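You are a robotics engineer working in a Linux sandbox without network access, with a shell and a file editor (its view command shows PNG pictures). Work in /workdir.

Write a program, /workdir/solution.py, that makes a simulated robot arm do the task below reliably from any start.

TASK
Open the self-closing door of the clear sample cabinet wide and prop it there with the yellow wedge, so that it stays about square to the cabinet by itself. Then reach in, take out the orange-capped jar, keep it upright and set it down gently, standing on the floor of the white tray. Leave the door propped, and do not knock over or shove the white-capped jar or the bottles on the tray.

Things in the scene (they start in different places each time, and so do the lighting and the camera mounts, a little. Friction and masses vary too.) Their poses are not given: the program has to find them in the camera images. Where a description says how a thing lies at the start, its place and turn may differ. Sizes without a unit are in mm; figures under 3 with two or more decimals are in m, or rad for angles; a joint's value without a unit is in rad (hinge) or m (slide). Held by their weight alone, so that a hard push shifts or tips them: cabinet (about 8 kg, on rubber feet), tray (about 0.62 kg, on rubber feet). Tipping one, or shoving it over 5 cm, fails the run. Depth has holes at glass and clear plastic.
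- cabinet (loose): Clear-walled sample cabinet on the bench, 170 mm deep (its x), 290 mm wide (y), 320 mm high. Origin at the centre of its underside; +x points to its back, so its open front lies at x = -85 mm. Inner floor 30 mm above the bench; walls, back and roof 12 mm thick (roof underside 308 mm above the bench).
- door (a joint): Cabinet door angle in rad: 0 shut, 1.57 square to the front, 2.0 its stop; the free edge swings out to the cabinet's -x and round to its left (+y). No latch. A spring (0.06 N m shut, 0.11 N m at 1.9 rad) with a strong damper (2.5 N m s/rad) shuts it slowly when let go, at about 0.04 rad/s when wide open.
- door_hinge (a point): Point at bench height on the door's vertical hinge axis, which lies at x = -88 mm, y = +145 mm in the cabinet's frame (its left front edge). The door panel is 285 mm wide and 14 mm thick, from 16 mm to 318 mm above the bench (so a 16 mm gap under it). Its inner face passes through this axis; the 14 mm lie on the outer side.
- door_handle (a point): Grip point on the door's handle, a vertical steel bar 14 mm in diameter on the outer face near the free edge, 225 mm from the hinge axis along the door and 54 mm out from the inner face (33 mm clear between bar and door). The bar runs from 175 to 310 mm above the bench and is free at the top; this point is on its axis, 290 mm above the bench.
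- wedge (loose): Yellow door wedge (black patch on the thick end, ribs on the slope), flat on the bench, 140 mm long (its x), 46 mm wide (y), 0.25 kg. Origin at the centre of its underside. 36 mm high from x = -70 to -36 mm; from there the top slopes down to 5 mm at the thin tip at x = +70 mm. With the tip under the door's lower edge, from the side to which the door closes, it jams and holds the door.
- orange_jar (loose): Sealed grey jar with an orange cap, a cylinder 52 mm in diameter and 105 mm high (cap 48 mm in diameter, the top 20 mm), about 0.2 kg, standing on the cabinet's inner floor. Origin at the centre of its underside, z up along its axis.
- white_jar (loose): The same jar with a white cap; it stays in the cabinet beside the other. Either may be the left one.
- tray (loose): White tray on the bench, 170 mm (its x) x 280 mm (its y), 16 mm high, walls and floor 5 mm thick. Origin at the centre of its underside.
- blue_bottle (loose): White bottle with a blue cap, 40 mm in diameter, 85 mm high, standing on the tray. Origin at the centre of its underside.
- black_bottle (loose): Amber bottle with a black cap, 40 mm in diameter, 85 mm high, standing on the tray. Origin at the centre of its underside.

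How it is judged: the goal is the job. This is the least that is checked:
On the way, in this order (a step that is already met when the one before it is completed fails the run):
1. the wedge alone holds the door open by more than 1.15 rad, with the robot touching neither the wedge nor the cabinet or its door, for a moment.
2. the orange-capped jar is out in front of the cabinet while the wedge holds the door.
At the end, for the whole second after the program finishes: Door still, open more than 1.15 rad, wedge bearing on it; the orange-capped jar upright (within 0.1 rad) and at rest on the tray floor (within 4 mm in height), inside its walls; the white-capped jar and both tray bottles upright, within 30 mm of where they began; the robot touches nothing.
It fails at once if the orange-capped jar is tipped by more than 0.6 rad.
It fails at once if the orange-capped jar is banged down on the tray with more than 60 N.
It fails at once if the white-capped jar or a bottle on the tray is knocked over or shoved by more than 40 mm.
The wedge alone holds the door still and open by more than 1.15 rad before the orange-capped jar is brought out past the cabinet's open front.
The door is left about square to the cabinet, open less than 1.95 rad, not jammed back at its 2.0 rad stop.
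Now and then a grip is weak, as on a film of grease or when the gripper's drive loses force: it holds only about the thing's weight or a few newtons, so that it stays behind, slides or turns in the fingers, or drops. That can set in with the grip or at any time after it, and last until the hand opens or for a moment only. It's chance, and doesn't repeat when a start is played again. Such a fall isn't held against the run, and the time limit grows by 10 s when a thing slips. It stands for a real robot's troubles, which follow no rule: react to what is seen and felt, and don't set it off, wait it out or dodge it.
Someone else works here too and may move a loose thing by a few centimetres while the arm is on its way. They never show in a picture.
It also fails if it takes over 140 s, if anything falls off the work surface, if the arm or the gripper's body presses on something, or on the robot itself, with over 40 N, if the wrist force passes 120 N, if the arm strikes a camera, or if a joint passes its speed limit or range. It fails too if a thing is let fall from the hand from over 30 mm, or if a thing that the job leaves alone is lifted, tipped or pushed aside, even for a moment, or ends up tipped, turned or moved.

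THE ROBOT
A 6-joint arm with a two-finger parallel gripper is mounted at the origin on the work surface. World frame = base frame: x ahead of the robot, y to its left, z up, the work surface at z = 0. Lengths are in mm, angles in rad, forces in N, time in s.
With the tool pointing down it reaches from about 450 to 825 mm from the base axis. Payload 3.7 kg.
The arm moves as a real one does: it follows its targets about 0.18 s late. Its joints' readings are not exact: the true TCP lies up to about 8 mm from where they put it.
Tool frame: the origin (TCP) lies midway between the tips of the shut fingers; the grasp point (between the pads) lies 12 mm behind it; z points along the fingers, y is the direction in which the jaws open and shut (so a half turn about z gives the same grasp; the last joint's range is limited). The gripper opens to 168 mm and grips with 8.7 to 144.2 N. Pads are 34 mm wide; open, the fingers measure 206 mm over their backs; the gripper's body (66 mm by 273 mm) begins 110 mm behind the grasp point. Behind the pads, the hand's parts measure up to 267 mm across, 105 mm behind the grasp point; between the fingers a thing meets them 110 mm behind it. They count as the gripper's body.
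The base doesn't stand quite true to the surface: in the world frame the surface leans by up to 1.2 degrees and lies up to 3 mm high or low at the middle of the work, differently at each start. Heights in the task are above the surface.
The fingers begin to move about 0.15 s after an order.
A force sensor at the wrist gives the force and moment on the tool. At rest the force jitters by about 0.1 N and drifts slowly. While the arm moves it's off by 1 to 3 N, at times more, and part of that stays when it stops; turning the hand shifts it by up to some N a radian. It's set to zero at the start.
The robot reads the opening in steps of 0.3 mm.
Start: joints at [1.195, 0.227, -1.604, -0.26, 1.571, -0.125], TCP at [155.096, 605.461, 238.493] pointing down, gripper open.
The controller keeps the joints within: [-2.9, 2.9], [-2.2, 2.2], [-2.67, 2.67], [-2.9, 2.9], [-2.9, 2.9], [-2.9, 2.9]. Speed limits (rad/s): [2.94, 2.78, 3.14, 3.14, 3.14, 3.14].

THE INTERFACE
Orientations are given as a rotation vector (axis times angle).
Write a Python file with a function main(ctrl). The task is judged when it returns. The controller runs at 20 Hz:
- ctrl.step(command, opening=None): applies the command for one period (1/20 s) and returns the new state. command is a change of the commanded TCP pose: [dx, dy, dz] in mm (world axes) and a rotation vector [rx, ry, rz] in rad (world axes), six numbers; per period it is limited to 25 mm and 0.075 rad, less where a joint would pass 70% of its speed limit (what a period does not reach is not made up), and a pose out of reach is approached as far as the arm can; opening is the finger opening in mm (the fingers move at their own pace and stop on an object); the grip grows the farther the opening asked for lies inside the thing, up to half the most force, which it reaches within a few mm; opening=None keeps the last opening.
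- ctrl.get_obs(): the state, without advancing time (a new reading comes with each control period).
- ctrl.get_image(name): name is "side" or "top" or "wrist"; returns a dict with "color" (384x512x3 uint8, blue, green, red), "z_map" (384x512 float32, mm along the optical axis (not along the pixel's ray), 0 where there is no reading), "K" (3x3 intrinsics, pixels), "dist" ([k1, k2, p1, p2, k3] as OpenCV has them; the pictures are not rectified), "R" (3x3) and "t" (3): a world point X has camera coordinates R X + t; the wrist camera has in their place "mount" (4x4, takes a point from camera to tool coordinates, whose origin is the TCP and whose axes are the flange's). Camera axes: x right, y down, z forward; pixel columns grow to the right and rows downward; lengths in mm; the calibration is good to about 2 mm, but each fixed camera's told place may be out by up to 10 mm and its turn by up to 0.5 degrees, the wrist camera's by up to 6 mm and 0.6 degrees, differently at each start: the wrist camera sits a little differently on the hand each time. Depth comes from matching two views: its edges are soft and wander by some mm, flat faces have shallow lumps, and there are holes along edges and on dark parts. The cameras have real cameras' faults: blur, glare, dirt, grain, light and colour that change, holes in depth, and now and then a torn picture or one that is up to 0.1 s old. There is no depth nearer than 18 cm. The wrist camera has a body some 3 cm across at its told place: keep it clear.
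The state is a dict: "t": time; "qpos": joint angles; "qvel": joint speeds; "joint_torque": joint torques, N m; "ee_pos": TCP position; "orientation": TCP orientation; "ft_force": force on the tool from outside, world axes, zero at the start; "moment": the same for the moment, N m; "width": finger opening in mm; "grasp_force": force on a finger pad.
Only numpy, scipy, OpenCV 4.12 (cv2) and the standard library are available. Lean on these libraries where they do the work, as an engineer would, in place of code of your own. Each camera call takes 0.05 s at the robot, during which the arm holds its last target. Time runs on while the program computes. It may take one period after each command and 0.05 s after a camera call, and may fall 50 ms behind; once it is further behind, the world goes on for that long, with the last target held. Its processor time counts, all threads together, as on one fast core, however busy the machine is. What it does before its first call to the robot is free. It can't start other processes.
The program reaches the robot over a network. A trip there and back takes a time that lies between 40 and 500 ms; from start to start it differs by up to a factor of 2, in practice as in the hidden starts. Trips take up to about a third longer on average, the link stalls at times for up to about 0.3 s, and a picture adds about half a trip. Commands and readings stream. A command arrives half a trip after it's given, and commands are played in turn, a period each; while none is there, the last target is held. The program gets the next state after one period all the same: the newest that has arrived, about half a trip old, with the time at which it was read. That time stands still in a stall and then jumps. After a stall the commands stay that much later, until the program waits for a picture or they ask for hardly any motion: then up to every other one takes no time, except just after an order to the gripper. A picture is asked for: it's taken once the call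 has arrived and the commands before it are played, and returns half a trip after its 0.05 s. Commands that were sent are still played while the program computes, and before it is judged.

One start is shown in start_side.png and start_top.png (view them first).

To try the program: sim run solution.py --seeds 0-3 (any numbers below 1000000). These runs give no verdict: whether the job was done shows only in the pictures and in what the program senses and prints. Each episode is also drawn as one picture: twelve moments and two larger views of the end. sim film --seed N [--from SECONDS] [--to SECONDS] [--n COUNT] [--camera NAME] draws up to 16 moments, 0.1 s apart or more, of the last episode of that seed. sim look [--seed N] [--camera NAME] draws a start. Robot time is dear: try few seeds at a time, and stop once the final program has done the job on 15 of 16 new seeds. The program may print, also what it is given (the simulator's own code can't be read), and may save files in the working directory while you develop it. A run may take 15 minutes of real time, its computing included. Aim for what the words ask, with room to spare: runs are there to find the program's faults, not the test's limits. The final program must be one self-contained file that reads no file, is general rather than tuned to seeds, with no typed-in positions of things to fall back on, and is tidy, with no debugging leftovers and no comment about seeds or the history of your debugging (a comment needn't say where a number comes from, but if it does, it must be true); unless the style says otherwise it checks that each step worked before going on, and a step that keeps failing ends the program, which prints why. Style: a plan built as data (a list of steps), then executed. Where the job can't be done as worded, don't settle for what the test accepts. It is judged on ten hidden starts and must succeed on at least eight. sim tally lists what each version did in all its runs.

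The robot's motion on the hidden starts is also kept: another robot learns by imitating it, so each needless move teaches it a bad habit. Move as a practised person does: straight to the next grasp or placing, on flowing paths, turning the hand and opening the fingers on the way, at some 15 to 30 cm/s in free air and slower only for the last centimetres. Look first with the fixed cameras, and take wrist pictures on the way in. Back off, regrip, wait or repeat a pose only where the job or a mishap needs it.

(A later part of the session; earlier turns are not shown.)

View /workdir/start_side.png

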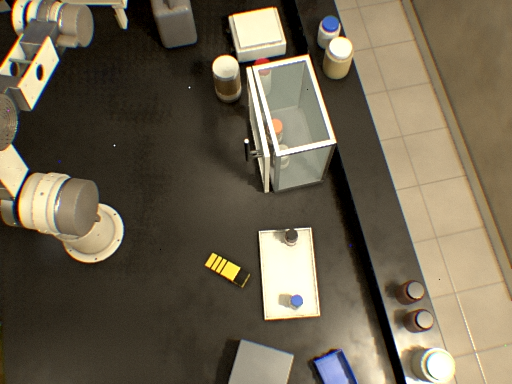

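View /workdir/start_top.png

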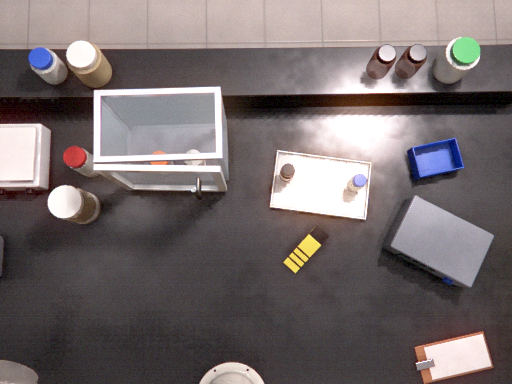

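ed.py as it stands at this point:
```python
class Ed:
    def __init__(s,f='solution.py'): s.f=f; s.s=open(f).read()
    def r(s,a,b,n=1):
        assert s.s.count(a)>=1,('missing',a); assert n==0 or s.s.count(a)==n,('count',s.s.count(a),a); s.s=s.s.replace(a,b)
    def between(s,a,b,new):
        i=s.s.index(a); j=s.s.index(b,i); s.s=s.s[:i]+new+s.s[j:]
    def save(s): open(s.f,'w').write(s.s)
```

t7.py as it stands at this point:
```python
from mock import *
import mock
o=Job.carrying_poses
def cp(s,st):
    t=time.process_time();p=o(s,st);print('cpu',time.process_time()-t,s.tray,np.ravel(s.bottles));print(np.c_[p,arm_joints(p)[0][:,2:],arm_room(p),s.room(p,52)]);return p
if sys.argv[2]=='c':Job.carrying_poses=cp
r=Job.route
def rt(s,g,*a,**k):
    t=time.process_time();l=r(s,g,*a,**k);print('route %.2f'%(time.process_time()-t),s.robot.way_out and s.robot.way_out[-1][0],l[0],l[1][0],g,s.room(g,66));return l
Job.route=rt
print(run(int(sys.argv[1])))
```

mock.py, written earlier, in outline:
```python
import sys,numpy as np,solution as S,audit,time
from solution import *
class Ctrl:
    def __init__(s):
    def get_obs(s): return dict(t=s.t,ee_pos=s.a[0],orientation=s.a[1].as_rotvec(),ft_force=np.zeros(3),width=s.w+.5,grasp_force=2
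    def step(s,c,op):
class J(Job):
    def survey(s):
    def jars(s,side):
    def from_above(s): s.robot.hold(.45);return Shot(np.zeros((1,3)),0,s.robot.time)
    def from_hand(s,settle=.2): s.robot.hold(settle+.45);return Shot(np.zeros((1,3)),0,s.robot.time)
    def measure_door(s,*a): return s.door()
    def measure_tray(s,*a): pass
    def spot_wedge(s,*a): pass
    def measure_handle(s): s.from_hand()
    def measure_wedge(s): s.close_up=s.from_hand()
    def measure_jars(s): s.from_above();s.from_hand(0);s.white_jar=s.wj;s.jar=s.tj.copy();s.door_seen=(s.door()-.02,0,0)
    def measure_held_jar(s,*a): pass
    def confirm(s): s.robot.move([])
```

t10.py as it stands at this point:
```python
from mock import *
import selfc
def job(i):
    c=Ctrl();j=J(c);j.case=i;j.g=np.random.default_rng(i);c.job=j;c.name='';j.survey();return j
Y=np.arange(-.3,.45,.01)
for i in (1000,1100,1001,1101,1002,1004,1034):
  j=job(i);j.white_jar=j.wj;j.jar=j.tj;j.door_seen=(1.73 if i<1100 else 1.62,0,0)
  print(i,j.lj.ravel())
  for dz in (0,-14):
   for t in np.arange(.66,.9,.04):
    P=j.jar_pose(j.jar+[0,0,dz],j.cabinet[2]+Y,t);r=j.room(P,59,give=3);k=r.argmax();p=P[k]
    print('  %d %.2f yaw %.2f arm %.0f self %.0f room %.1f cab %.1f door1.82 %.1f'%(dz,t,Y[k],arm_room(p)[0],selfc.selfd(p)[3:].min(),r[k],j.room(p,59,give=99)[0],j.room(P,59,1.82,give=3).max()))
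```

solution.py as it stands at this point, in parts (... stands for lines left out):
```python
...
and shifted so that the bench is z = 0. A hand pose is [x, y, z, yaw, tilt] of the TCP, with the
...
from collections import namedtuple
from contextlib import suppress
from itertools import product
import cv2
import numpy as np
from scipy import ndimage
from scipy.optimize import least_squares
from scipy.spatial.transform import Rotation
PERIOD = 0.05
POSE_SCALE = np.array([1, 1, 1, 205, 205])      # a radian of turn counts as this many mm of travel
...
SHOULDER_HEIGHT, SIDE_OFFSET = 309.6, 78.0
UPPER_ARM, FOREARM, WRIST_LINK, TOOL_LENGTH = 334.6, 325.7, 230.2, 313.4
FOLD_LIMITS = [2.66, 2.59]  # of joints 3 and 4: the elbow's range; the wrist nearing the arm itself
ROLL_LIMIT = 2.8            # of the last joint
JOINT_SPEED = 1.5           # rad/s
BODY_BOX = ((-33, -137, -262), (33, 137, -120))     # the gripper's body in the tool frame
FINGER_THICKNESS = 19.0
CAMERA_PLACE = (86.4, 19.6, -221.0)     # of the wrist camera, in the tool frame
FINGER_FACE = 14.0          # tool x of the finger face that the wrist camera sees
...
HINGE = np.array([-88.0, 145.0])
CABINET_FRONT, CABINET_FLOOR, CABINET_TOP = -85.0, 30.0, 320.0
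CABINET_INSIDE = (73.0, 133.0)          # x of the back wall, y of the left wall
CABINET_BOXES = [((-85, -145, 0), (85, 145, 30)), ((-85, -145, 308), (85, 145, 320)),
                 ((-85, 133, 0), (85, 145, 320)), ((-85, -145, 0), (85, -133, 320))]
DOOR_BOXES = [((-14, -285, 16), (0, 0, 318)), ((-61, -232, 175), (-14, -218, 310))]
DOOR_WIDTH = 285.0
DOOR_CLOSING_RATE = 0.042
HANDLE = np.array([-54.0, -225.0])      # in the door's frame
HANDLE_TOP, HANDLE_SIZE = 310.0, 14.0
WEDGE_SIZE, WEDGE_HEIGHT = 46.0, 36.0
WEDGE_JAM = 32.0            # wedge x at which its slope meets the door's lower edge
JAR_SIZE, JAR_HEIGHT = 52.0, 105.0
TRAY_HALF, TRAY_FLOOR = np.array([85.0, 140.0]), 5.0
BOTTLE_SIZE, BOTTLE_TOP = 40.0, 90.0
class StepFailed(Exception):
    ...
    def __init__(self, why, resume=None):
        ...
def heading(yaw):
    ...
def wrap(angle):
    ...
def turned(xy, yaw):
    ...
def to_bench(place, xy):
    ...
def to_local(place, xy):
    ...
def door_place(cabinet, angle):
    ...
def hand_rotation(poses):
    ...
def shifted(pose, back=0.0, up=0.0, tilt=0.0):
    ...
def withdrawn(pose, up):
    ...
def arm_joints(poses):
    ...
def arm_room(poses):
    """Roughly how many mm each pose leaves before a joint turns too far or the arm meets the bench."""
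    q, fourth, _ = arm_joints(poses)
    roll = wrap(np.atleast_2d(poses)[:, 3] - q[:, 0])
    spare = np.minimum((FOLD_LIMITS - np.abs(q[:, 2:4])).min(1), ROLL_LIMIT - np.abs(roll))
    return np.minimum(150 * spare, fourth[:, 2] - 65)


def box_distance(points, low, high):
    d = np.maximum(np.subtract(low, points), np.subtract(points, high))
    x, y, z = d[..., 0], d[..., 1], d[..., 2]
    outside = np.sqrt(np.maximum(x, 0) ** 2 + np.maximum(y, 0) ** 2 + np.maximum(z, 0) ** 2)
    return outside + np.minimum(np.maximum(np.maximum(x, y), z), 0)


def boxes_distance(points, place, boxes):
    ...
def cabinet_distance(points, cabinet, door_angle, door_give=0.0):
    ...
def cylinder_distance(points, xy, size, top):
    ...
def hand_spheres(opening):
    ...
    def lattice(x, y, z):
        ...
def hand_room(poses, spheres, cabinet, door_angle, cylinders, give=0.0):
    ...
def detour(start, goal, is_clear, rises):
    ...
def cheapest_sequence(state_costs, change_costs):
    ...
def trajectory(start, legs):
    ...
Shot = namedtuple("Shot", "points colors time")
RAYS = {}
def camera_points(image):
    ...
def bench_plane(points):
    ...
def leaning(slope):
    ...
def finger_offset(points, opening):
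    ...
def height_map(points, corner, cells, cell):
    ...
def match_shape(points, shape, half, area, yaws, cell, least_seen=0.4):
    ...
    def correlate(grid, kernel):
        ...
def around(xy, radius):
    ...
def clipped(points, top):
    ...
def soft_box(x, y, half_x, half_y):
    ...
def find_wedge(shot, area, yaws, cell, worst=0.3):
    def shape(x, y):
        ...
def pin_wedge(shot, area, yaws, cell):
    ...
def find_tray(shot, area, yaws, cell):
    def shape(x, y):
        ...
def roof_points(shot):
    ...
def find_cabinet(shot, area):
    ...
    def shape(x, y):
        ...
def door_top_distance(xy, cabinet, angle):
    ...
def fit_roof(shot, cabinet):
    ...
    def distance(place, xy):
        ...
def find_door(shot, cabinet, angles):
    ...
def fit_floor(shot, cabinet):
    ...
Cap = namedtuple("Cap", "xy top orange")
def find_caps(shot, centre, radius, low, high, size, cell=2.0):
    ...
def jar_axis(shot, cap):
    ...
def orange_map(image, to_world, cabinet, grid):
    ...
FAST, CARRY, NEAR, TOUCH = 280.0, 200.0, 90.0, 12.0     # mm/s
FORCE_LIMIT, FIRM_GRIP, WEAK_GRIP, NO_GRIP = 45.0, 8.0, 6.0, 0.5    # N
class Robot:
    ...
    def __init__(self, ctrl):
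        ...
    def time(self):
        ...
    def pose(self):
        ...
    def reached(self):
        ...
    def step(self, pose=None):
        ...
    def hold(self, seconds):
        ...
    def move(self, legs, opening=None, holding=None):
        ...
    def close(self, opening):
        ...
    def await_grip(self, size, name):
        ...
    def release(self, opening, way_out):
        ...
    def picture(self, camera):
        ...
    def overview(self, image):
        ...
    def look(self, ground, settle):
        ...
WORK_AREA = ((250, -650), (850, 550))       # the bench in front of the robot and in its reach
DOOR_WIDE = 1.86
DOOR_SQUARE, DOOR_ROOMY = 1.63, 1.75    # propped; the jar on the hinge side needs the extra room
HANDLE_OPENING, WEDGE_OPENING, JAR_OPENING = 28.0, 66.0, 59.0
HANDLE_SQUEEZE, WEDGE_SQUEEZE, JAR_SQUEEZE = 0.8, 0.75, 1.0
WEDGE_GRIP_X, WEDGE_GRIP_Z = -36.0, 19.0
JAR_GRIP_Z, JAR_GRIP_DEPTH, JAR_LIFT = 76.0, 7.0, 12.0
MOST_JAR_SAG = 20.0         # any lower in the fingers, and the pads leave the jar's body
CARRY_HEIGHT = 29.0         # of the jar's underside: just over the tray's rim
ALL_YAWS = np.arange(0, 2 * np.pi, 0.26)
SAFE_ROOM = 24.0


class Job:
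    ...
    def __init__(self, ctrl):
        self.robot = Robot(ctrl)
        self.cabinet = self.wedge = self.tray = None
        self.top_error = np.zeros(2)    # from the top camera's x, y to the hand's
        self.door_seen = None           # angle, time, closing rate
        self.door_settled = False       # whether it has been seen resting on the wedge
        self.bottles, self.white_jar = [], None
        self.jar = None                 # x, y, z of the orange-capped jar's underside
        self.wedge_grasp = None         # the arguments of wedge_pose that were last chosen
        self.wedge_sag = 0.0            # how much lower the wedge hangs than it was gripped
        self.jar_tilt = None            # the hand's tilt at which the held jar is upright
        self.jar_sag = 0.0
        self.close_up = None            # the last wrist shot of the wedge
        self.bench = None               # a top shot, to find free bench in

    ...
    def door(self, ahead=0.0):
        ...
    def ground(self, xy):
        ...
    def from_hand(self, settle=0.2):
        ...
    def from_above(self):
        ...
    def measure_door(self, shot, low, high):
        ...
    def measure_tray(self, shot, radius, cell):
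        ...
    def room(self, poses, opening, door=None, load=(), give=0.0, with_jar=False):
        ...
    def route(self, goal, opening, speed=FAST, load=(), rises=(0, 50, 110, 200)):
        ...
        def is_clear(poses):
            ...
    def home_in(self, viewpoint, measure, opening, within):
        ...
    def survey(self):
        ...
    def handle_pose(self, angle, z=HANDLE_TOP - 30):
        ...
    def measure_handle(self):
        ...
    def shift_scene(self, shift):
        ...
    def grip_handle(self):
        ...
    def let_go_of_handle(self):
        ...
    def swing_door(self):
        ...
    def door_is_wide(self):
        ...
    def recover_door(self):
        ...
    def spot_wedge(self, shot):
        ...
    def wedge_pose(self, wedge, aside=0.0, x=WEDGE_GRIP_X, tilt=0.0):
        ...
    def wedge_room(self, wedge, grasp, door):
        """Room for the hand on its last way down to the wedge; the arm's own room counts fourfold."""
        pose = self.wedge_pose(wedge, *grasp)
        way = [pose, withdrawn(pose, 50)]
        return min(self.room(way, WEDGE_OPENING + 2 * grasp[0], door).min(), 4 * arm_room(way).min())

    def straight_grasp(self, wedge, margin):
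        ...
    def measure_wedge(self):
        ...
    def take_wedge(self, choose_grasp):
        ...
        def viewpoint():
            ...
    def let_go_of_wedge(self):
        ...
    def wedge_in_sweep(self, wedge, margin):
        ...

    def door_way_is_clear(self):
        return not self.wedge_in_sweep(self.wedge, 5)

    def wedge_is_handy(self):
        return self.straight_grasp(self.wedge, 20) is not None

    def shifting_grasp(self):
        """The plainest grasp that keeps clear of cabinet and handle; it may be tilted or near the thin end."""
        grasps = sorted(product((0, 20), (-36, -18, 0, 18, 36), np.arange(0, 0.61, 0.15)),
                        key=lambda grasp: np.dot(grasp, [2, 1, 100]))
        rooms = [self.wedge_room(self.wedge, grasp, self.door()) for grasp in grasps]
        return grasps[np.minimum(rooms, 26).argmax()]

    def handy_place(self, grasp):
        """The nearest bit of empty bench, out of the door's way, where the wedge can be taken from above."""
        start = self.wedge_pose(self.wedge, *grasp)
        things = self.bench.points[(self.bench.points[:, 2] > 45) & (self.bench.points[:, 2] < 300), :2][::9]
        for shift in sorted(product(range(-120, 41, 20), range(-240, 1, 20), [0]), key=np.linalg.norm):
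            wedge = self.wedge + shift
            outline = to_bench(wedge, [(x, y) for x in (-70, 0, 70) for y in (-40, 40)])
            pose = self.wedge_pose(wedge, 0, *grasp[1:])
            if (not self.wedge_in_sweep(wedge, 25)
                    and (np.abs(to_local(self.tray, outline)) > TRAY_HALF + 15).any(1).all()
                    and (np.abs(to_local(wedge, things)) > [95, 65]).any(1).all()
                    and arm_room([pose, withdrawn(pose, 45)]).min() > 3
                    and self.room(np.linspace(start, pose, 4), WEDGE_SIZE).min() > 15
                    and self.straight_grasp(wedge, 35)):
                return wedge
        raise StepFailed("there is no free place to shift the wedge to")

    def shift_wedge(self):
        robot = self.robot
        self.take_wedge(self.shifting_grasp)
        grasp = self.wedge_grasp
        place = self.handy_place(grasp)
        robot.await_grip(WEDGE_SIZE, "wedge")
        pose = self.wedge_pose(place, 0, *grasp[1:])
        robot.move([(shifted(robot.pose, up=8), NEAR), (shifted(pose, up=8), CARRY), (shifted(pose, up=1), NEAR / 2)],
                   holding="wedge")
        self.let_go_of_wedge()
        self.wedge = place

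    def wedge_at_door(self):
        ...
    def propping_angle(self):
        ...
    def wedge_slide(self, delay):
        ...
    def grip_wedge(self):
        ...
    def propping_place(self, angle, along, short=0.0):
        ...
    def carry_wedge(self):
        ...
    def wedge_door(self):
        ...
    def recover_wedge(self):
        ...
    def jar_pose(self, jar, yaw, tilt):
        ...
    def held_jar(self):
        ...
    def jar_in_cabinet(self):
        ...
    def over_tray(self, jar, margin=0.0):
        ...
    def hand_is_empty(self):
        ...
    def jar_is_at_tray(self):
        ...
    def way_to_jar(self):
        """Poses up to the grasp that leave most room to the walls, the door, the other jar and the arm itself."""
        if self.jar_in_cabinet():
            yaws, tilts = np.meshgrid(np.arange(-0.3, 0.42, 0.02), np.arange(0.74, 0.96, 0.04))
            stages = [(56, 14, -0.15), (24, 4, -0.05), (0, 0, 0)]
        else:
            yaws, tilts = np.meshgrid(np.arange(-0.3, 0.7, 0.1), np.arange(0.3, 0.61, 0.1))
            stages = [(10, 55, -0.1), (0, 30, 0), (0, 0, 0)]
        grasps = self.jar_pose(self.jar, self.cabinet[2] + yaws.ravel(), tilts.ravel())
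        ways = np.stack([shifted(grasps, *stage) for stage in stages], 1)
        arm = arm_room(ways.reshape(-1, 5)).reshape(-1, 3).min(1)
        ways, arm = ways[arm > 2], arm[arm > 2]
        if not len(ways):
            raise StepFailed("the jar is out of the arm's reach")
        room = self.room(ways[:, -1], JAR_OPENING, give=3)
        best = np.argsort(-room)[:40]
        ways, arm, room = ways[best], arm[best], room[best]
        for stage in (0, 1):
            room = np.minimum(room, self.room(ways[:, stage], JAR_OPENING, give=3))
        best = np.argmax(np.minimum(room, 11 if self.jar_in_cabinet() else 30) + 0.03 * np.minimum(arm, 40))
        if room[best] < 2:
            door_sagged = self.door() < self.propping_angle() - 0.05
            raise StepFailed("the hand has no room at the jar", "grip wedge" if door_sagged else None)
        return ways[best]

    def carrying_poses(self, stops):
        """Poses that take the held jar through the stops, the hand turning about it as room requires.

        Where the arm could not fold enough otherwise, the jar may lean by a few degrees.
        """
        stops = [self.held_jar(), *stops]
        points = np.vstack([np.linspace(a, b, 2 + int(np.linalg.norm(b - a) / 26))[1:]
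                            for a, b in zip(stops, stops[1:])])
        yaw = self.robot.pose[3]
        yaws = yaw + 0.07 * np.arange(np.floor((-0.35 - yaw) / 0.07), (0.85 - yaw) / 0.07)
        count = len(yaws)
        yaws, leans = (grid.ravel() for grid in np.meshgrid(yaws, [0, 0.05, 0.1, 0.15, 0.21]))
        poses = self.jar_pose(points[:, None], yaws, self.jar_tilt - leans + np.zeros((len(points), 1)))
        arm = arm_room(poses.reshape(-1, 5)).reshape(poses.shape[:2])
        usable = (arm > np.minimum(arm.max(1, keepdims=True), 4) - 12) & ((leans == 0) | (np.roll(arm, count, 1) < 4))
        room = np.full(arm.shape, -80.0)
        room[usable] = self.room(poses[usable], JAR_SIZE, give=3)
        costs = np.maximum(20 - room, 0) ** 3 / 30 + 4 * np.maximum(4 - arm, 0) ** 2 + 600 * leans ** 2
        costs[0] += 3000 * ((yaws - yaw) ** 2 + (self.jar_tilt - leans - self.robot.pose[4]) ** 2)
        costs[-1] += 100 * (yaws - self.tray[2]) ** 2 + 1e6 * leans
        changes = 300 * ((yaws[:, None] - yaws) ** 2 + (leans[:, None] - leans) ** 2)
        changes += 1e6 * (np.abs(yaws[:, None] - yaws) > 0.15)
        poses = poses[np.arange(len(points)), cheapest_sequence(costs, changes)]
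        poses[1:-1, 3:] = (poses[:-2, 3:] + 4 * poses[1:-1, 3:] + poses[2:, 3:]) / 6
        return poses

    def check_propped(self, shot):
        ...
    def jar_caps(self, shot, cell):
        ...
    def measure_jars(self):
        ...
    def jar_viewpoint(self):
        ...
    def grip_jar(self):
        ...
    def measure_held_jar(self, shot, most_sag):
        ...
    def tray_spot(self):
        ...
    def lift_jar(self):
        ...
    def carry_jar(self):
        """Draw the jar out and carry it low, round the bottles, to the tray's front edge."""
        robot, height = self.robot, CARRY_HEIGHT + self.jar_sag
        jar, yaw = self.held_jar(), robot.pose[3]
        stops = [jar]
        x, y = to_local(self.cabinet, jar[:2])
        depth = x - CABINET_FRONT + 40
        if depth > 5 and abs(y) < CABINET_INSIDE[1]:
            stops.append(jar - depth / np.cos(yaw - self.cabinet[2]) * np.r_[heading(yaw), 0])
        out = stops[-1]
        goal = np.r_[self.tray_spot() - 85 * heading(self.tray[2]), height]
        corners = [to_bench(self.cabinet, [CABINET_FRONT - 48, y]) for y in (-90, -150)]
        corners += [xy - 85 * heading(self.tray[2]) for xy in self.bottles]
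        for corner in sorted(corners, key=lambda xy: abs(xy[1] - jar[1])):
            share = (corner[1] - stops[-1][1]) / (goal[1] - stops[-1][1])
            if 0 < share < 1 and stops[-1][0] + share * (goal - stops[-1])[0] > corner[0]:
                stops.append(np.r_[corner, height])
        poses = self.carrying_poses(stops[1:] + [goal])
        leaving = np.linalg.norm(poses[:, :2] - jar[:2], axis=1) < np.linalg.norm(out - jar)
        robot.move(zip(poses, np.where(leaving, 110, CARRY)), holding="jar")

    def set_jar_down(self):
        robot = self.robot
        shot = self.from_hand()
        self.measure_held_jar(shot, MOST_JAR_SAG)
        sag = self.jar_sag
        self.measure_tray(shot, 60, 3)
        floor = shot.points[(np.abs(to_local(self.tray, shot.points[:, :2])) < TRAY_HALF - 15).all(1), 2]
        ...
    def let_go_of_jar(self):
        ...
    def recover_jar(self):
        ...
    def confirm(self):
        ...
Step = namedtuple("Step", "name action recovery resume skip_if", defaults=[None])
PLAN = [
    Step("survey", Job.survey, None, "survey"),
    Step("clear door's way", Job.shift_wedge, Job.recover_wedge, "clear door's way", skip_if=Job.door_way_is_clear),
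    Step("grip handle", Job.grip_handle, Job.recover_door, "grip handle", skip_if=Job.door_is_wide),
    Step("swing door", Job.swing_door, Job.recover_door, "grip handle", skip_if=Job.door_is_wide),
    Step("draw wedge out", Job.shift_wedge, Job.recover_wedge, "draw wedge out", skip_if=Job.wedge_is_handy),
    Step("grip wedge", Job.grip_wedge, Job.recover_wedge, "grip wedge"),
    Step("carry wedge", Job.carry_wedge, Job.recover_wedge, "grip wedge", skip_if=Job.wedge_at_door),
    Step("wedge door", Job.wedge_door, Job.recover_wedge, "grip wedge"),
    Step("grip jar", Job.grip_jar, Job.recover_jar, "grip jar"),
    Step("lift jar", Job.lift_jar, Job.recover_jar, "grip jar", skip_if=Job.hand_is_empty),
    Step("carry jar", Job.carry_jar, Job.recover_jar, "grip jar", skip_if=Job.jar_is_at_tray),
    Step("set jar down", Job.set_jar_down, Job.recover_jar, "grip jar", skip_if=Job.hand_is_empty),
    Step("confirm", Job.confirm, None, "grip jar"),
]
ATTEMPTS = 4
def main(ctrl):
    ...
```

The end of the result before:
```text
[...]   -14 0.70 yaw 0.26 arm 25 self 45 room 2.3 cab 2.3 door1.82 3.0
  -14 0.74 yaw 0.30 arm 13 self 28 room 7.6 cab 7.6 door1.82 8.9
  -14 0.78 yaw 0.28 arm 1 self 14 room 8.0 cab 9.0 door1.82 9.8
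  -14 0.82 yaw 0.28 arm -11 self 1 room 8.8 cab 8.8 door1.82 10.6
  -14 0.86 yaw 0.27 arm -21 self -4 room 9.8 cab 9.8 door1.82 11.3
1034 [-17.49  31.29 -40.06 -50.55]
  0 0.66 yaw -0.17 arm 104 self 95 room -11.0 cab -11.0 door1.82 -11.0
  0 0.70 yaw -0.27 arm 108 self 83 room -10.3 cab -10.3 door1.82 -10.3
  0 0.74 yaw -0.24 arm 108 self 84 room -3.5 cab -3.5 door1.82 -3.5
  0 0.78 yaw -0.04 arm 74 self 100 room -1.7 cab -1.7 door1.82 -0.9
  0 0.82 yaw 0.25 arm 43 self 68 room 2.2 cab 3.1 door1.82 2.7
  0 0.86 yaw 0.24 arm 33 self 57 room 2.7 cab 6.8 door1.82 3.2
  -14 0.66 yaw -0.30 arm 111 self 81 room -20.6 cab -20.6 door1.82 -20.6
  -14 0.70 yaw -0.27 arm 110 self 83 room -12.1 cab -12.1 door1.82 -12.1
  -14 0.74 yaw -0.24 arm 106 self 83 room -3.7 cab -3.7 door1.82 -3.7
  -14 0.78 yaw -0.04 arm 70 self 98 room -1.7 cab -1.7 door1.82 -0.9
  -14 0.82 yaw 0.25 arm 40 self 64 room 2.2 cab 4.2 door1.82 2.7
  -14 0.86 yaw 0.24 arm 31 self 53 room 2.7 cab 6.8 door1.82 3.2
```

```bash
cd /workdir && python3 - <<'E'
from ed import Ed
e=Ed('solution.py')
e.r('''        way = [pose, withdrawn(pose, 50)]
        return min(self.room(way, WEDGE_OPENING + 2 * grasp[0], door).min(), 4 * arm_room(way).min())''',
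'''        way = [pose, withdrawn(pose, 45)]
        return min(self.room(way, WEDGE_OPENING + 2 * grasp[0], door).min(), 4 * (arm_room(way) + [0, 12]).min())''')
e.between("    def shifting_grasp(self):","    def handy_place(self",'''    def shifting_grasp(self):
        """The plainest grasp, tilted or near the thin end if need be, for taking the wedge to a handy place."""
        grasps = sorted(product((0, 20), (-36, -18, 0, 18, 36), np.arange(0, 0.61, 0.1)),
                        key=lambda grasp: np.dot(grasp, [2, 1, 130]))
        rooms = [self.wedge_room(self.wedge, grasp, self.door()) for grasp in grasps]
        for index in np.argsort(-np.minimum(rooms, 26), kind="stable")[:8]:
            self.wedge_goal = self.handy_place(grasps[index])
            if self.wedge_goal is not None:
                return grasps[index]
        raise StepFailed("there is no room to shift the wedge")

''')
e.r('''                return wedge
        raise StepFailed("there is no free place to shift the wedge to")
''','''                return wedge
        return None
''')
e.r("and arm_room([pose, withdrawn(pose, 45)]).min() > 3","and arm_room(np.linspace(start, pose, 4)).min() > 0")
e.r('''        grasp = self.wedge_grasp
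        place = self.handy_place(grasp)
''','')
e.r("pose = self.wedge_pose(place, 0, *grasp[1:])","pose = self.wedge_pose(self.wedge_goal, 0, *self.wedge_grasp[1:])")
e.r("        self.wedge = place\n","        self.wedge = self.wedge_goal\n")
e.r("        self.wedge_sag = 0.0            #","        self.wedge_goal = None          # where the wedge is to be shifted to\n        self.wedge_sag = 0.0            #")
e.r("ways, arm = ways[arm > 2], arm[arm > 2]","ways, arm = ways[arm > -6], arm[arm > -6]")
e.r("+ 0.03 * np.minimum(arm, 40))","+ np.interp(arm, [-6, 2, 40], [-3, 0, 1.2]))")
e.r('''        poses = self.carrying_poses(stops[1:] + [goal])
''','''        options = []
        for rise in (0, 35, 70):    # close to the robot's base the arm folds less if the jar goes higher
            options.append(self.carrying_poses([stop + [0, 0, rise] for stop in stops[1:]] + [goal]))
            if arm_room(options[-1]).min() > -3:
                break
        poses = max(options, key=lambda poses: arm_room(poses).min())
''')
e.save()
E
OMP_NUM_THREADS=1 python3 mock.py 1000 1030 1100 1106| cut -c1-200; python3 t7.py 1001 r
```

```text
1000  t37 carry wedge r11@19.9 F0 q3 -2.68 | grip jar r1@28.4 F0 q3 -2.64 q4 -2.62 s8 | lift jar r1@29.5 F0 q4 -2.62 s8 | carry jar r-6@30.5 F0 q3 -2.78 q4 -2.59 s14
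      cab [577.   178.    -0.03] wedge [ 357.   -255.      2.24] jars [-28.97  34.83 -30.23 -55.58]
1001 FAIL carry wedge: no clear way for the hand was found; END t17 clr 
      cab [607.68 154.27  -0.09] wedge [ 467.   -104.      3.15] jars [-26.69  30.13 -37.31 -50.99]
1002  t35 carry jar r3@29.6 F0 q3 -2.71 q4 -2.53 s22
      cab [616.12 140.93   0.09] wedge [ 337.   -293.      2.76] jars [-32.48  32.86 -23.31 -54.27]
1003  t36 carry jar r5@29.3 F0 q3 -2.68 q4 -2.59 s15
      cab [619.79 123.68   0.08] wedge [ 320.   -363.      2.08] jars [-37.31  32.05 -29.63 -52.37]
1004  t35 carry jar r-6@29.2 F0 q3 -2.71 q4 -2.53 s24
      cab [620.59 142.5   -0.05] wedge [ 355.   -317.      1.82] jars [-41.98  31.04 -38.54 -54.34]
1005  t32 carry jar r1@26.3 F0 q3 -2.68 q4 -2.54 s21
      cab [630.35  98.73   0.12] wedge [ 404.   -153.      1.88] jars [-39.94  37.44 -34.82 -52.53]
1006  t33 carry jar r6@25.4 F0 q3 -2.69 q4 -2.57 s16
      cab [641.57 165.54   0.02] wedge [ 400.   -153.      3.09] jars [-33.58  34.81 -34.55 -55.34]
1007  t35 clr carry jar r7@28.2 F0 q3 -2.68 q4 -2.55 s20
      cab [645.46 185.89  -0.06] wedge [502.   -45.     3.38] jars [-40.22  36.53 -25.93 -55.62]
1008  t32 carry jar r5@25.5 F0 q3 -2.69 q4 -2.57 s15
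      cab [649.2   76.08   0.05] wedge [ 390.   -157.      2.14] jars [-37.82  36.5  -36.56 -50.11]
1010  t33 carry jar r2@28.0 F0 q3 -2.68 q4 -2.57 s15
      cab [652.55 198.57  -0.12] wedge [ 400.   -258.      2.21] jars [-39.63  34.29 -19.06 -50.13]
1012  t31 carry jar r5@23.9 F0 q3 -2.67 q4 -2.56 s17
      cab [656.51 178.33   0.06] wedge [404.   -69.     2.11] jars [-34.34  36.25 -36.04 -50.98]
1014  t35 clr 
1015  t31 carry jar r6@24.3 F0 q3 -2.68 q4 -2.60 s10
      cab [659.56 116.14  -0.09] wedge [ 418.   -139.      2.86] jars [-33.    34.86 -25.97 -56.35]
1016  t36 clr 
1017  t34 carry jar r3@26.0 F0 q3 -2.67 q4 -2.60 s10
      cab [660.73 177.93  -0.04] wedge [ 337.   -272.      1.95] jars [-19.04  36.57 -17.69 -52.8 ]
1018  t37 clr grip wedge r36@16.4 F0 q3 -2.68 | wedge door r3@20.8 F0 q3 -2.62
      cab [661.1   99.     0.14] wedge [ 555.   -115.      2.92] jars [-27.15  33.64 -20.21 -51.3 ]
1019  t35 clr carry jar r7@28.1 F0 q3 -2.67 q4 -2.60 s10
      cab [661.62 195.18   0.01] wedge [516.   -65.     3.06] jars [-36.58  33.17 -30.33 -51.2 ]
1022  t35 clr 
1024  t32 carry jar r4@26.3 F0 q3 -2.66 q4 -2.60 s10
      cab [669.82 161.19  -0.12] wedge [ 397.   -128.      2.47] jars [-33.94  32.07 -32.74 -50.8 ]
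1027  t38 clr clear door's way r21@5.6 F0 q3 -2.73
      cab [673.49  -4.78   0.08] wedge [457.   -76.     3.41] jars [-41.3   34.5  -27.87 -56.92]
1028  t32 carry jar r4@24.8 F0 q3 -2.67 q4 -2.58 s13
      cab [673.63 207.5    0.03] wedge [ 432.   -121.      2.24] jars [-21.6   33.09 -25.12 -55.73]
1029  t35 clr carry jar r4@28.2 F0 q3 -2.66 q4 -2.61 s8
      cab [673.89 160.    -0.07] wedge [523.   -27.     2.86] jars [-21.08  36.58 -40.77 -55.71]
1100  t37 carry wedge r11@19.9 F0 q3 -2.68 | carry jar r-6@30.4 F0 q3 -2.80 q4 -2.64 s4
      cab [577.   178.    -0.03] wedge [ 357.   -255.      2.24] jars [-23.78 -56.96 -37.16  31.79]
1101 FAIL carry wedge: no clear way for the hand was found; END t17 clr 
      cab [607.68 154.27  -0.09] wedge [ 467.   -104.      3.15] jars [-21.63 -50.73 -19.8   30.57]
1102  t34 carry jar r10@28.0 F0 q3 -2.72 q4 -2.57 s16
      cab [616.12 140.93   0.09] wedge [ 337.   -293.      2.76] jars [-21.51 -54.87 -28.41  30.42]
1103  t35 carry jar r8@29.6 F0 q3 -2.67 q4 -2.60 s10
      cab [619.79 123.68   0.08] wedge [ 320.   -363.      2.08] jars [-27.45 -55.77 -36.29  35.95]
1104  t34 carry jar r6@28.6 F0 q3 -2.71 q4 -2.55 s23
      cab [620.59 142.5   -0.05] wedge [ 355.   -317.      1.82] jars [-25.62 -51.8  -40.19  30.1 ]
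1105  t31 carry jar r12@24.7 F0 q3 -2.67
      cab [630.35  98.73   0.12] wedge [ 404.   -153.      1.88] jars [-30.06 -54.12 -25.68  34.23]
route 0.06 [] (array([303.76, 347.34, 301.5 ,   1.39,  -0.  ]), 280.0) [452.52  89.67 365.     1.45   0.  ] [452.52  89.67 365.     1.45   0.  ] [46.38]
route 0.04 [320.42 326.74 350.    -0.38  -0.  ] (array([364.71, 161.3 , 254.25,  -0.19,   0.  ]), 280.0) [ 449.   -104.15   58.5     0.01    0.  ] [ 449.   -104.15   58.5     0.01    0.  ] [29.26]
route 0.05 [ 389.   -104.15   60.      0.01    0.  ] (array([ 416.  , -103.92,   64.5 ,    0.01,    0.  ]), 280.0) [ 443.   -103.7    69.      0.01    0.  ] [ 443.   -103.7    69.      0.01    0.  ] [35.28]
1001 FAIL carry wedge: no clear way for the hand was found; END t17 clr 
      cab [607.68 154.27  -0.09] wedge [ 467.   -104.      3.15] jars [-26.69  30.13 -37.31 -50.99]
```

```bash
cd /workdir && python3 - <<'E'
from ed import Ed
e=Ed('solution.py')
e.between("        options = []\n        for rise in","        leaving = ","        poses = self.carrying_poses(stops[1:] + [goal])\n")
e.r('''poses[2:, 3:]) / 6
        return poses
''','''poses[2:, 3:]) / 6
        return within_reach(poses)
''')
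e.r('''def box_distance(''','''def within_reach(poses):
    """The poses, moved away from the base where the arm could not fold far enough for them."""
    poses = np.array(poses)
    for _ in range(4):
        outward = poses[:, :2] / np.linalg.norm(poses[:, :2], axis=1, keepdims=True)
        poses[:, :2] += 1.7 * np.maximum(-1 - arm_room(poses), 0)[:, None] * outward
    return poses


def box_distance(''')
e.save()
E
OMP_NUM_THREADS=1 python3 mock.py 1000 1020 1100 1120| cut -c1-200; cat > t10.py <<'E'
from mock import *
def job(i):
    c=Ctrl();j=J(c);j.case=i;j.g=np.random.default_rng(i);c.job=j;c.name='';j.survey();return j
r=Job.route
def rt(s,g,*a,**k):
    try: return r(s,g,*a,**k)
    except StepFailed:
        st=s.robot.way_out[-1][0];print(st,g,s.door(1),s.room([st,g],46,s.door(1),a[2]),arm_room([st,g]))
        for b in ([330,0,170,-.7,0],[330,30,170,-.4,0],[340,50,170,-.9,0]):
          P=np.vstack([np.linspace(st,b,8),np.linspace(b,g,8)]);print(s.room(P,46,s.door(1),a[2]).round(),arm_room(P).round())
        raise
Job.route=rt
print(run(1001))
E
python3 t10.py
```

```text
1000  t37 carry wedge r11@19.9 F0 q3 -2.68 | grip jar r1@28.4 F0 q3 -2.64 q4 -2.62 s8 | lift jar r1@29.5 F0 q4 -2.62 s8 | carry jar r-31@31.7 F0 q3 -2.69 q4 -2.59 s14
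      cab [577.   178.    -0.03] wedge [ 357.   -255.      2.24] jars [-28.97  34.83 -30.23 -55.58]
1001 FAIL carry wedge: no clear way for the hand was found; END t17 clr 
      cab [607.68 154.27  -0.09] wedge [ 467.   -104.      3.15] jars [-26.69  30.13 -37.31 -50.99]
1002  t35 carry jar r-6@29.4 F0 q3 -2.68 q4 -2.58 s13
      cab [616.12 140.93   0.09] wedge [ 337.   -293.      2.76] jars [-32.48  32.86 -23.31 -54.27]
1003  t36 carry jar r5@29.3 F0 q3 -2.67 q4 -2.57 s15
      cab [619.79 123.68   0.08] wedge [ 320.   -363.      2.08] jars [-37.31  32.05 -29.63 -52.37]
1004  t35 carry jar r-4@30.0 F0 q3 -2.68 q4 -2.56 s17
      cab [620.59 142.5   -0.05] wedge [ 355.   -317.      1.82] jars [-41.98  31.04 -38.54 -54.34]
1005  t32 carry jar r1@26.1 F0 q3 -2.68 q4 -2.56 s17
      cab [630.35  98.73   0.12] wedge [ 404.   -153.      1.88] jars [-39.94  37.44 -34.82 -52.53]
1006  t33 carry jar r6@25.4 F0 q3 -2.68 q4 -2.59 s12
      cab [641.57 165.54   0.02] wedge [ 400.   -153.      3.09] jars [-33.58  34.81 -34.55 -55.34]
1007  t35 clr carry jar r2@30.0 F0 q3 -2.68 q4 -2.59 s12
      cab [645.46 185.89  -0.06] wedge [502.   -45.     3.38] jars [-40.22  36.53 -25.93 -55.62]
1008  t32 carry jar r5@25.5 F0 q3 -2.68 q4 -2.57 s15
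      cab [649.2   76.08   0.05] wedge [ 390.   -157.      2.14] jars [-37.82  36.5  -36.56 -50.11]
1010  t33 carry jar r1@27.8 F0 q3 -2.68 q4 -2.60 s11
      cab [652.55 198.57  -0.12] wedge [ 400.   -258.      2.21] jars [-39.63  34.29 -19.06 -50.13]
1012  t31 carry jar r5@23.9 F0 q3 -2.67 q4 -2.56 s17
      cab [656.51 178.33   0.06] wedge [404.   -69.     2.11] jars [-34.34  36.25 -36.04 -50.98]
1014  t35 clr 
1015  t31 carry jar r6@24.3 F0 q3 -2.68 q4 -2.60 s10
      cab [659.56 116.14  -0.09] wedge [ 418.   -139.      2.86] jars [-33.    34.86 -25.97 -56.35]
1016  t36 clr 
1017  t34 carry jar r3@26.0 F0 q3 -2.67 q4 -2.60 s10
      cab [660.73 177.93  -0.04] wedge [ 337.   -272.      1.95] jars [-19.04  36.57 -17.69 -52.8 ]
1018  t37 clr grip wedge r36@16.4 F0 q3 -2.68 | wedge door r3@20.8 F0 q3 -2.62
      cab [661.1   99.     0.14] wedge [ 555.   -115.      2.92] jars [-27.15  33.64 -20.21 -51.3 ]
1019  t35 clr carry jar r7@28.1 F0 q3 -2.67 q4 -2.60 s10
      cab [661.62 195.18   0.01] wedge [516.   -65.     3.06] jars [-36.58  33.17 -30.33 -51.2 ]
1100  t37 carry wedge r11@19.9 F0 q3 -2.68 | carry jar r-30@31.3 F0 q3 -2.69
      cab [577.   178.    -0.03] wedge [ 357.   -255.      2.24] jars [-23.78 -56.96 -37.16  31.79]
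1101 FAIL carry wedge: no clear way for the hand was found; END t17 clr 
      cab [607.68 154.27  -0.09] wedge [ 467.   -104.      3.15] jars [-21.63 -50.73 -19.8   30.57]
1102  t35 carry jar r2@29.7 F0 q3 -2.68 q4 -2.57 s15
      cab [616.12 140.93   0.09] wedge [ 337.   -293.      2.76] jars [-21.51 -54.87 -28.41  30.42]
1103  t35 carry jar r8@29.6 F0 q3 -2.67 q4 -2.60 s10
      cab [619.79 123.68   0.08] wedge [ 320.   -363.      2.08] jars [-27.45 -55.77 -36.29  35.95]
1104  t34 carry jar r-5@28.9 F0 q3 -2.68 q4 -2.56 s17
      cab [620.59 142.5   -0.05] wedge [ 355.   -317.      1.82] jars [-25.62 -51.8  -40.19  30.1 ]
1105  t31 carry jar r12@24.8 F0 q3 -2.67 q4 -2.51 s27
      cab [630.35  98.73   0.12] wedge [ 404.   -153.      1.88] jars [-30.06 -54.12 -25.68  34.23]
1106  t32 carry jar r10@26.6 F0 q3 -2.67 q4 -2.55 s18
      cab [641.57 165.54   0.02] wedge [ 400.   -153.      3.09] jars [-37.48 -54.24 -22.41  37.23]
1107  t35 clr 
1110  t33 carry jar r1@27.6 F0 q3 -2.68 q4 -2.61 s8
      cab [652.55 198.57  -0.12] wedge [ 400.   -258.      2.21] jars [-29.   -56.96 -29.81  34.47]
1114  t35 clr carry jar r8@30.0 F0 q3 -2.67 q4 -2.59 s12
      cab [658.95 101.23  -0.09] wedge [ 516.   -108.      3.22] jars [-29.47 -51.53 -37.94  36.36]
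1116  t35 clr 
1118  t34 clr grip wedge r36@16.4 F0 q3 -2.68 | wedge door r4@20.8 F0 q3 -2.62
      cab [661.1   99.     0.14] wedge [ 555.   -115.      2.92] jars [-41.77 -56.93 -32.54  36.88]
1119  t35 clr 
[ 443.   -103.7    43.      0.01    0.  ] [383.15 155.57  33.    -1.43   0.  ] 1.4378999999999948 [35.28 13.  ] [31.04 10.36]
[35. 40. 44. 48. 53. 58. 65. 72. 72. 57. 44. 32. 21. 12.  4. 13.] [31. 24. 19. 15. 13. 13. 15. 18. 18. 12.  7.  4.  3.  3.  6. 10.]
[ 35.  45.  56.  66.  76.  85.  97. 107. 107.  84.  64.  45.  29.  16.   5.  13.] [31. 24. 18. 15. 13. 13. 15. 18. 18. 13.  8.  5.  4.  4.  7. 10.]
[35. 35. 35. 35. 36. 39. 44. 50. 50. 40. 31. 23. 16.  9.  3. 13.] [31. 24. 19. 16. 15. 15. 17. 21. 21. 16. 11.  8.  7.  6.  8. 10.]
1001 FAIL carry wedge: no clear way for the hand was found; END t17 clr 
      cab [607.68 154.27  -0.09] wedge [ 467.   -104.      3.15] jars [-26.69  30.13 -37.31 -50.99]
```

```bash
cd /workdir && python3 - <<'E'
from ed import Ed
e=Ed('solution.py')
e.r('''        room[usable] = self.room(poses[usable], JAR_SIZE, give=3)
''','''        room[usable] = self.room(within_reach(poses[usable]), JAR_SIZE, give=3)
''')
e.r('''        for share, entry in product((1.0, 0.5), entries):    # where room is halved, so is the speed
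''','''        for share, entry in product((1.0, 0.5, 0.25), entries):     # of the room wished for
''')
e.r("return [(pose, speed * share) for","return [(pose, speed * (1 + share) / 2) for")
e.save()
e=Ed('t7.py');e.r("s.room(p,52)]","s.room(p,52),s.room(p,52,give=99),cabinet_distance(np.c_[p[:,:2]-4.5*heading(p[:,3]).T,p[:,2]],s.cabinet,1.7)-26,np.linalg.norm(p[:,:2]-4.5*heading(p[:,3]).T-s.white_jar,axis=1)-52]");e.save()
E
for i in 1001 1004 1010; do python3 t7.py $i c | head -22| tail -17; done
```

```text
cpu 0.13684869200000005 [ 566.   -339.     -0.05] [ 551.93 -431.44  523.82 -253.04]
[[ 563.64  182.86  113.02    0.1     0.78   -2.37   -2.57    1.48    2.69    4.49   10.4    57.02   23.88]
 [ 538.32  178.53  112.78    0.09    0.73   -2.47   -2.55    1.47    5.69    4.09   17.66   56.78   26.19]
 [ 513.01  173.9   112.56    0.03    0.69   -2.54   -2.52    1.42   10.18   15.84   45.07   58.     36.19]
 [ 487.94  169.28  112.56   -0.05    0.68   -2.61   -2.55    1.34    6.15   19.63   80.11   65.78   51.61]
 [ 483.77  145.45  109.31   -0.16    0.67   -2.63   -2.53    1.29    4.95   36.42   72.64   63.79   43.12]
 [ 480.35  122.53  105.84   -0.16    0.63   -2.67   -2.51    1.35   -1.     51.02   52.39   61.41   39.51]
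 [ 493.96  103.63  102.36   -0.04    0.58   -2.67   -2.43    1.49   -1.05   29.03   29.03   51.44   24.53]
 [ 504.02   82.38   99.11    0.1     0.57   -2.67   -2.42    1.64   -1.08    8.56    8.56   27.73   18.92]
 [ 512.35   62.89   99.11    0.24    0.58   -2.67   -2.38    1.79   -1.07   -5.68   -5.68    6.52   21.39]
 [ 518.33   42.45   99.34    0.38    0.61   -2.67   -2.31    1.94   -1.05   -3.26   -3.26  -14.43   31.94]
 [ 516.62   20.78   99.11    0.52    0.58   -2.67   -2.      2.02   -1.02    9.3     9.3   -27.29   51.09]
 [ 503.95   -5.45   99.11    0.66    0.57   -2.67   -1.68    2.09   -1.02   11.2    11.2     1.44   80.4 ]
 [ 481.03  -30.06   99.11    0.78    0.57   -2.67   -1.36    2.13   -1.04   41.56   41.56   34.05  113.46]
 [ 464.5   -53.64   99.11    0.8     0.57   -2.67   -1.2     2.14   -1.02   69.01   69.01   62.85  142.25]
 [ 456.07  -77.05   99.11    0.8     0.61   -2.66   -1.11    2.18    0.34   90.82   91.41   87.2   166.59]
 [ 454.8  -100.38  100.02    0.8     0.75   -2.63   -0.99    2.31    4.42   80.88  110.54  108.42  187.47]
[[ 563.73  171.74  112.78    0.23    0.73   -2.42   -2.5     1.64   13.58    8.77    8.77   56.78   31.01]
 [ 542.51  166.45  112.56    0.18    0.69   -2.49   -2.48    1.59   16.88   11.88   14.32   56.56   34.04]
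 [ 521.42  161.83  112.56    0.24    0.67   -2.57   -2.52    1.65    9.97   20.33   22.5    58.79   42.18]
 [ 499.95  157.4   112.34    0.37    0.65   -2.65   -2.52    1.77    1.55   22.34   22.34   65.7    54.3 ]
 [ 502.56  135.46  109.31    0.51    0.69   -2.67   -2.56    1.96   -1.01    9.12    9.12   61.24   39.54]
 [ 510.61  114.37  106.52    0.65    0.73   -2.67   -2.42    2.13   -1.01    1.69    1.69   55.11   23.48]
 [ 507.02   89.25  102.36    0.77    0.61   -2.67   -1.86    2.09   -1.01   -2.53   -2.53   50.51   23.71]
 [ 500.67   63.82   99.11    0.79    0.57   -2.67   -1.69    2.08   -1.01   10.29   10.29   30.36   35.04]
 [ 498.31   39.52   99.11    0.79    0.57   -2.67   -1.61    2.1    -1.01   -3.38   -3.38   14.64   47.97]
 [ 493.74   15.02   99.11    0.79    0.57   -2.67   -1.52    2.11   -1.01    6.41    6.41   12.33   66.43]
 [ 486.77   -9.33   99.11    0.79    0.57   -2.67   -1.42    2.12   -1.01   23.42   23.42   21.12   88.42]
 [ 477.32  -33.17   99.11    0.79    0.57   -2.67   -1.32    2.13   -1.01   48.78   48.78   40.45  112.57]
 [ 468.54  -56.49   99.11    0.79    0.58   -2.66   -1.22    2.15   -0.14   58.32   73.66   62.17  136.28]
 [ 465.31  -79.93   99.34    0.79    0.65   -2.65   -1.15    2.22    2.05   42.57   89.98   81.85  157.22]
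 [ 462.4  -103.04  100.02    0.78    0.76   -2.63   -1.05    2.32    4.65   30.1   108.38  102.41  178.23]
 [ 459.16 -126.98  100.02    0.73    0.78   -2.62   -1.04    2.35    5.92   25.22  124.22  124.59  200.46]
 [ 455.68 -150.67  100.02    0.71    0.78   -2.59   -0.99    2.34   10.76   29.9   128.9   147.18  222.91]
[[ 600.61  233.94  113.43    0.11    0.86   -2.17   -2.52    1.4    10.      9.12   14.56   57.43   36.18]
 [ 578.39  229.91  113.17    0.12    0.81   -2.27   -2.51    1.42   12.24   18.42   22.94   57.17   42.93]
 [ 556.12  226.22  112.93    0.18    0.76   -2.36   -2.5     1.49   13.06   29.7    29.7    58.93   54.26]
 [ 533.81  222.48  112.69    0.26    0.72   -2.45   -2.51    1.57   12.31   34.95   34.95   65.82   68.7 ]
 [ 528.7   199.04  109.44    0.39    0.71   -2.51   -2.55    1.74    6.71   23.03   23.03   63.84   60.99]
 [ 523.5   175.55  106.19    0.53    0.72   -2.56   -2.55    1.92    6.73   22.02   22.02   61.96   58.27]
 [ 518.43  152.19  103.18    0.66    0.76   -2.59   -2.54    2.1     8.18   30.89   30.89   55.77   60.77]
 [ 513.48  128.56  100.17    0.73    0.81   -2.62   -2.52    2.24    5.59   19.55   19.55   38.51   68.25]
 [ 511.26  108.86  100.43    0.72    0.83   -2.64   -2.55    2.28    2.99    6.38    6.38   27.12   76.  ]
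 [ 508.92   88.15   99.93    0.64    0.79   -2.66   -2.58    2.22   -0.56    8.05    8.05   21.75   86.81]
 [ 514.78   69.96  100.43    0.68    0.81   -2.67   -2.42    2.28   -1.     12.99   12.99   13.59   91.47]
 [ 511.85   43.94   99.43    0.79    0.69   -2.67   -1.81    2.21   -1.     31.94   31.94   22.5   110.24]
 [ 501.69   17.7    99.43    0.81    0.65   -2.67   -1.59    2.2    -1.     59.05   59.05   46.53  135.94]
 [ 496.58   -7.88   99.43    0.81    0.65   -2.66   -1.47    2.21    0.12   77.97   77.97   69.13  158.5 ]
 [ 493.62  -33.38   99.43    0.81    0.68   -2.64   -1.37    2.24    2.29   94.72   97.28   91.99  180.46]
 [ 491.23  -58.28  100.17    0.81    0.79   -2.64   -1.28    2.36    3.65   95.19  118.31  115.02  202.3 ]
 [ 488.43  -83.62  100.43    0.8     0.85   -2.61   -1.15    2.42    8.1    84.    139.31  139.18  225.25]
```

```bash
cd /workdir && python3 - <<'E'
from ed import Ed
e=Ed('solution.py')
e.r("self.room(within_reach(poses[usable]), JAR_SIZE, give=3)","self.room(within_reach(poses[usable]), JAR_SIZE, load=HELD_JAR, give=3)")
e.r("MOST_JAR_SAG = 20.0 ","HELD_JAR = [[0, 0, -JAR_GRIP_DEPTH, JAR_SIZE / 2]]      # as a sphere in the tool frame\nMOST_JAR_SAG = 20.0 ")
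e.between("        stops = [jar]\n","        leaving = ",'''        stops = [jar]
        x, y = to_local(self.cabinet, jar[:2])
        depth = x - CABINET_FRONT + 40
        if depth > 5 and abs(y) < CABINET_INSIDE[1]:
            stops.append(jar - depth / np.cos(yaw - self.cabinet[2]) * np.r_[heading(yaw), 0])
        out, first_corner = stops[-1], len(stops)
        goal = np.r_[self.tray_spot() - 85 * heading(self.tray[2]), height]
        corners = [to_bench(self.cabinet, [CABINET_FRONT - 48, y]) for y in (-50, -100, -150)]
        corners += [xy - 85 * heading(self.tray[2]) for xy in self.bottles]
        for corner in sorted(corners, key=lambda xy: abs(xy[1] - jar[1])):
            share = (corner[1] - stops[-1][1]) / (goal[1] - stops[-1][1])
            if 0 < share < 1 and stops[-1][0] + share * (goal - stops[-1])[0] > corner[0]:
                stops.append(np.r_[corner, height])
        best_room = -np.inf
        for rise in (0, 60, 120):       # close to the base the arm folds less if the jar goes higher
            raised = [stop + [0, 0, rise] for stop in stops[first_corner:]]
            option = self.carrying_poses(stops[1:first_corner] + raised + [goal])
            outside = option[np.linalg.norm(option[:, :2] - jar[:2], axis=1) > np.linalg.norm(out - jar)]
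            room = self.room(outside, JAR_SIZE, load=HELD_JAR, give=3).min()
            if room > best_room + 2:
                poses, best_room = option, room
            if best_room > 9:
                break
''')
e.r("        leaving = ","        print('R',rise,best_room,poses[:,2].max())\n        leaving = ")
e.save()
E
for i in 1000 1001 1002 1003 1004 1005 1007 1010 1100 1101 1102 1104 1110; do OMP_NUM_THREADS=1 python3 mock.py $i $((i+1)) | grep -v cab; done
```

```text
R 120 14.237138778067218 220.02360523391405
1000  t36 carry wedge r11@18.0 F0 q3 -2.68 | grip jar r1@26.3 F0 q3 -2.64 q4 -2.62 s8 | lift jar r1@27.4 F0 q4 -2.62 s8 | carry jar r-6@29.4 F0 q3 -2.68 q4 -2.59 s14
R 120 -5.104851599862343 160.02360523391405
1001  t37 clr carry wedge r7@18.1 F0 q3 -2.61 | grip jar r1@26.6 F0 q3 -2.62 q4 -2.53 s26 | lift jar r1@29.0 F0 q4 -2.53 s26 | carry jar r-6@29.8 F0 q3 -2.68 q4 -2.50 s29
R 120 -2.102826862033851 113.02360523391405
1002  t33 carry jar r-6@27.8 F0 q3 -2.68 q4 -2.58 s13
R 0 17.287107274144063 112.7837791835859
1003  t34 carry jar r5@27.5 F0 q3 -2.67 q4 -2.55 s19
R 120 -4.474425253396333 112.7837791835859
1004  t34 carry jar r-5@28.5 F0 q3 -2.68 q4 -2.55 s19
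R 120 -4.650863438948903 113.2244515489867
1005  t32 carry jar r-1@26.2 F0 q3 -2.68 q4 -2.56 s17
R 120 9.65560710868671 219.42741341015662
1007  t36 clr carry jar r8@28.1 F0 q3 -2.68 q4 -2.56 s18
R 120 4.965967180425307 113.43293772285165
1010  t33 carry jar r2@27.8 F0 q3 -2.68 q4 -2.60 s10
R 120 4.086171171269619 160.02360523391405
1100  t35 carry wedge r11@18.0 F0 q3 -2.68 | carry jar r-22@29.7 F0 q3 -2.68 q4 -2.55 s22
R 120 2.698146887742226 220.02360523391405
1101  t38 clr carry wedge r7@18.1 F0 q3 -2.61 | carry jar r-6@30.7 F0 q3 -2.68 q4 -2.55 s21
R 60 10.293477515635965 159.26246387508164
1102  t33 carry jar r-2@27.8 F0 q3 -2.68 q4 -2.60 s12
R 120 5.682952316832214 160.02360523391405
1104  t34 carry jar r-6@28.4 F0 q3 -2.68 q4 -2.56 s17
R 120 3.872123052386229 219.51324833883405
```

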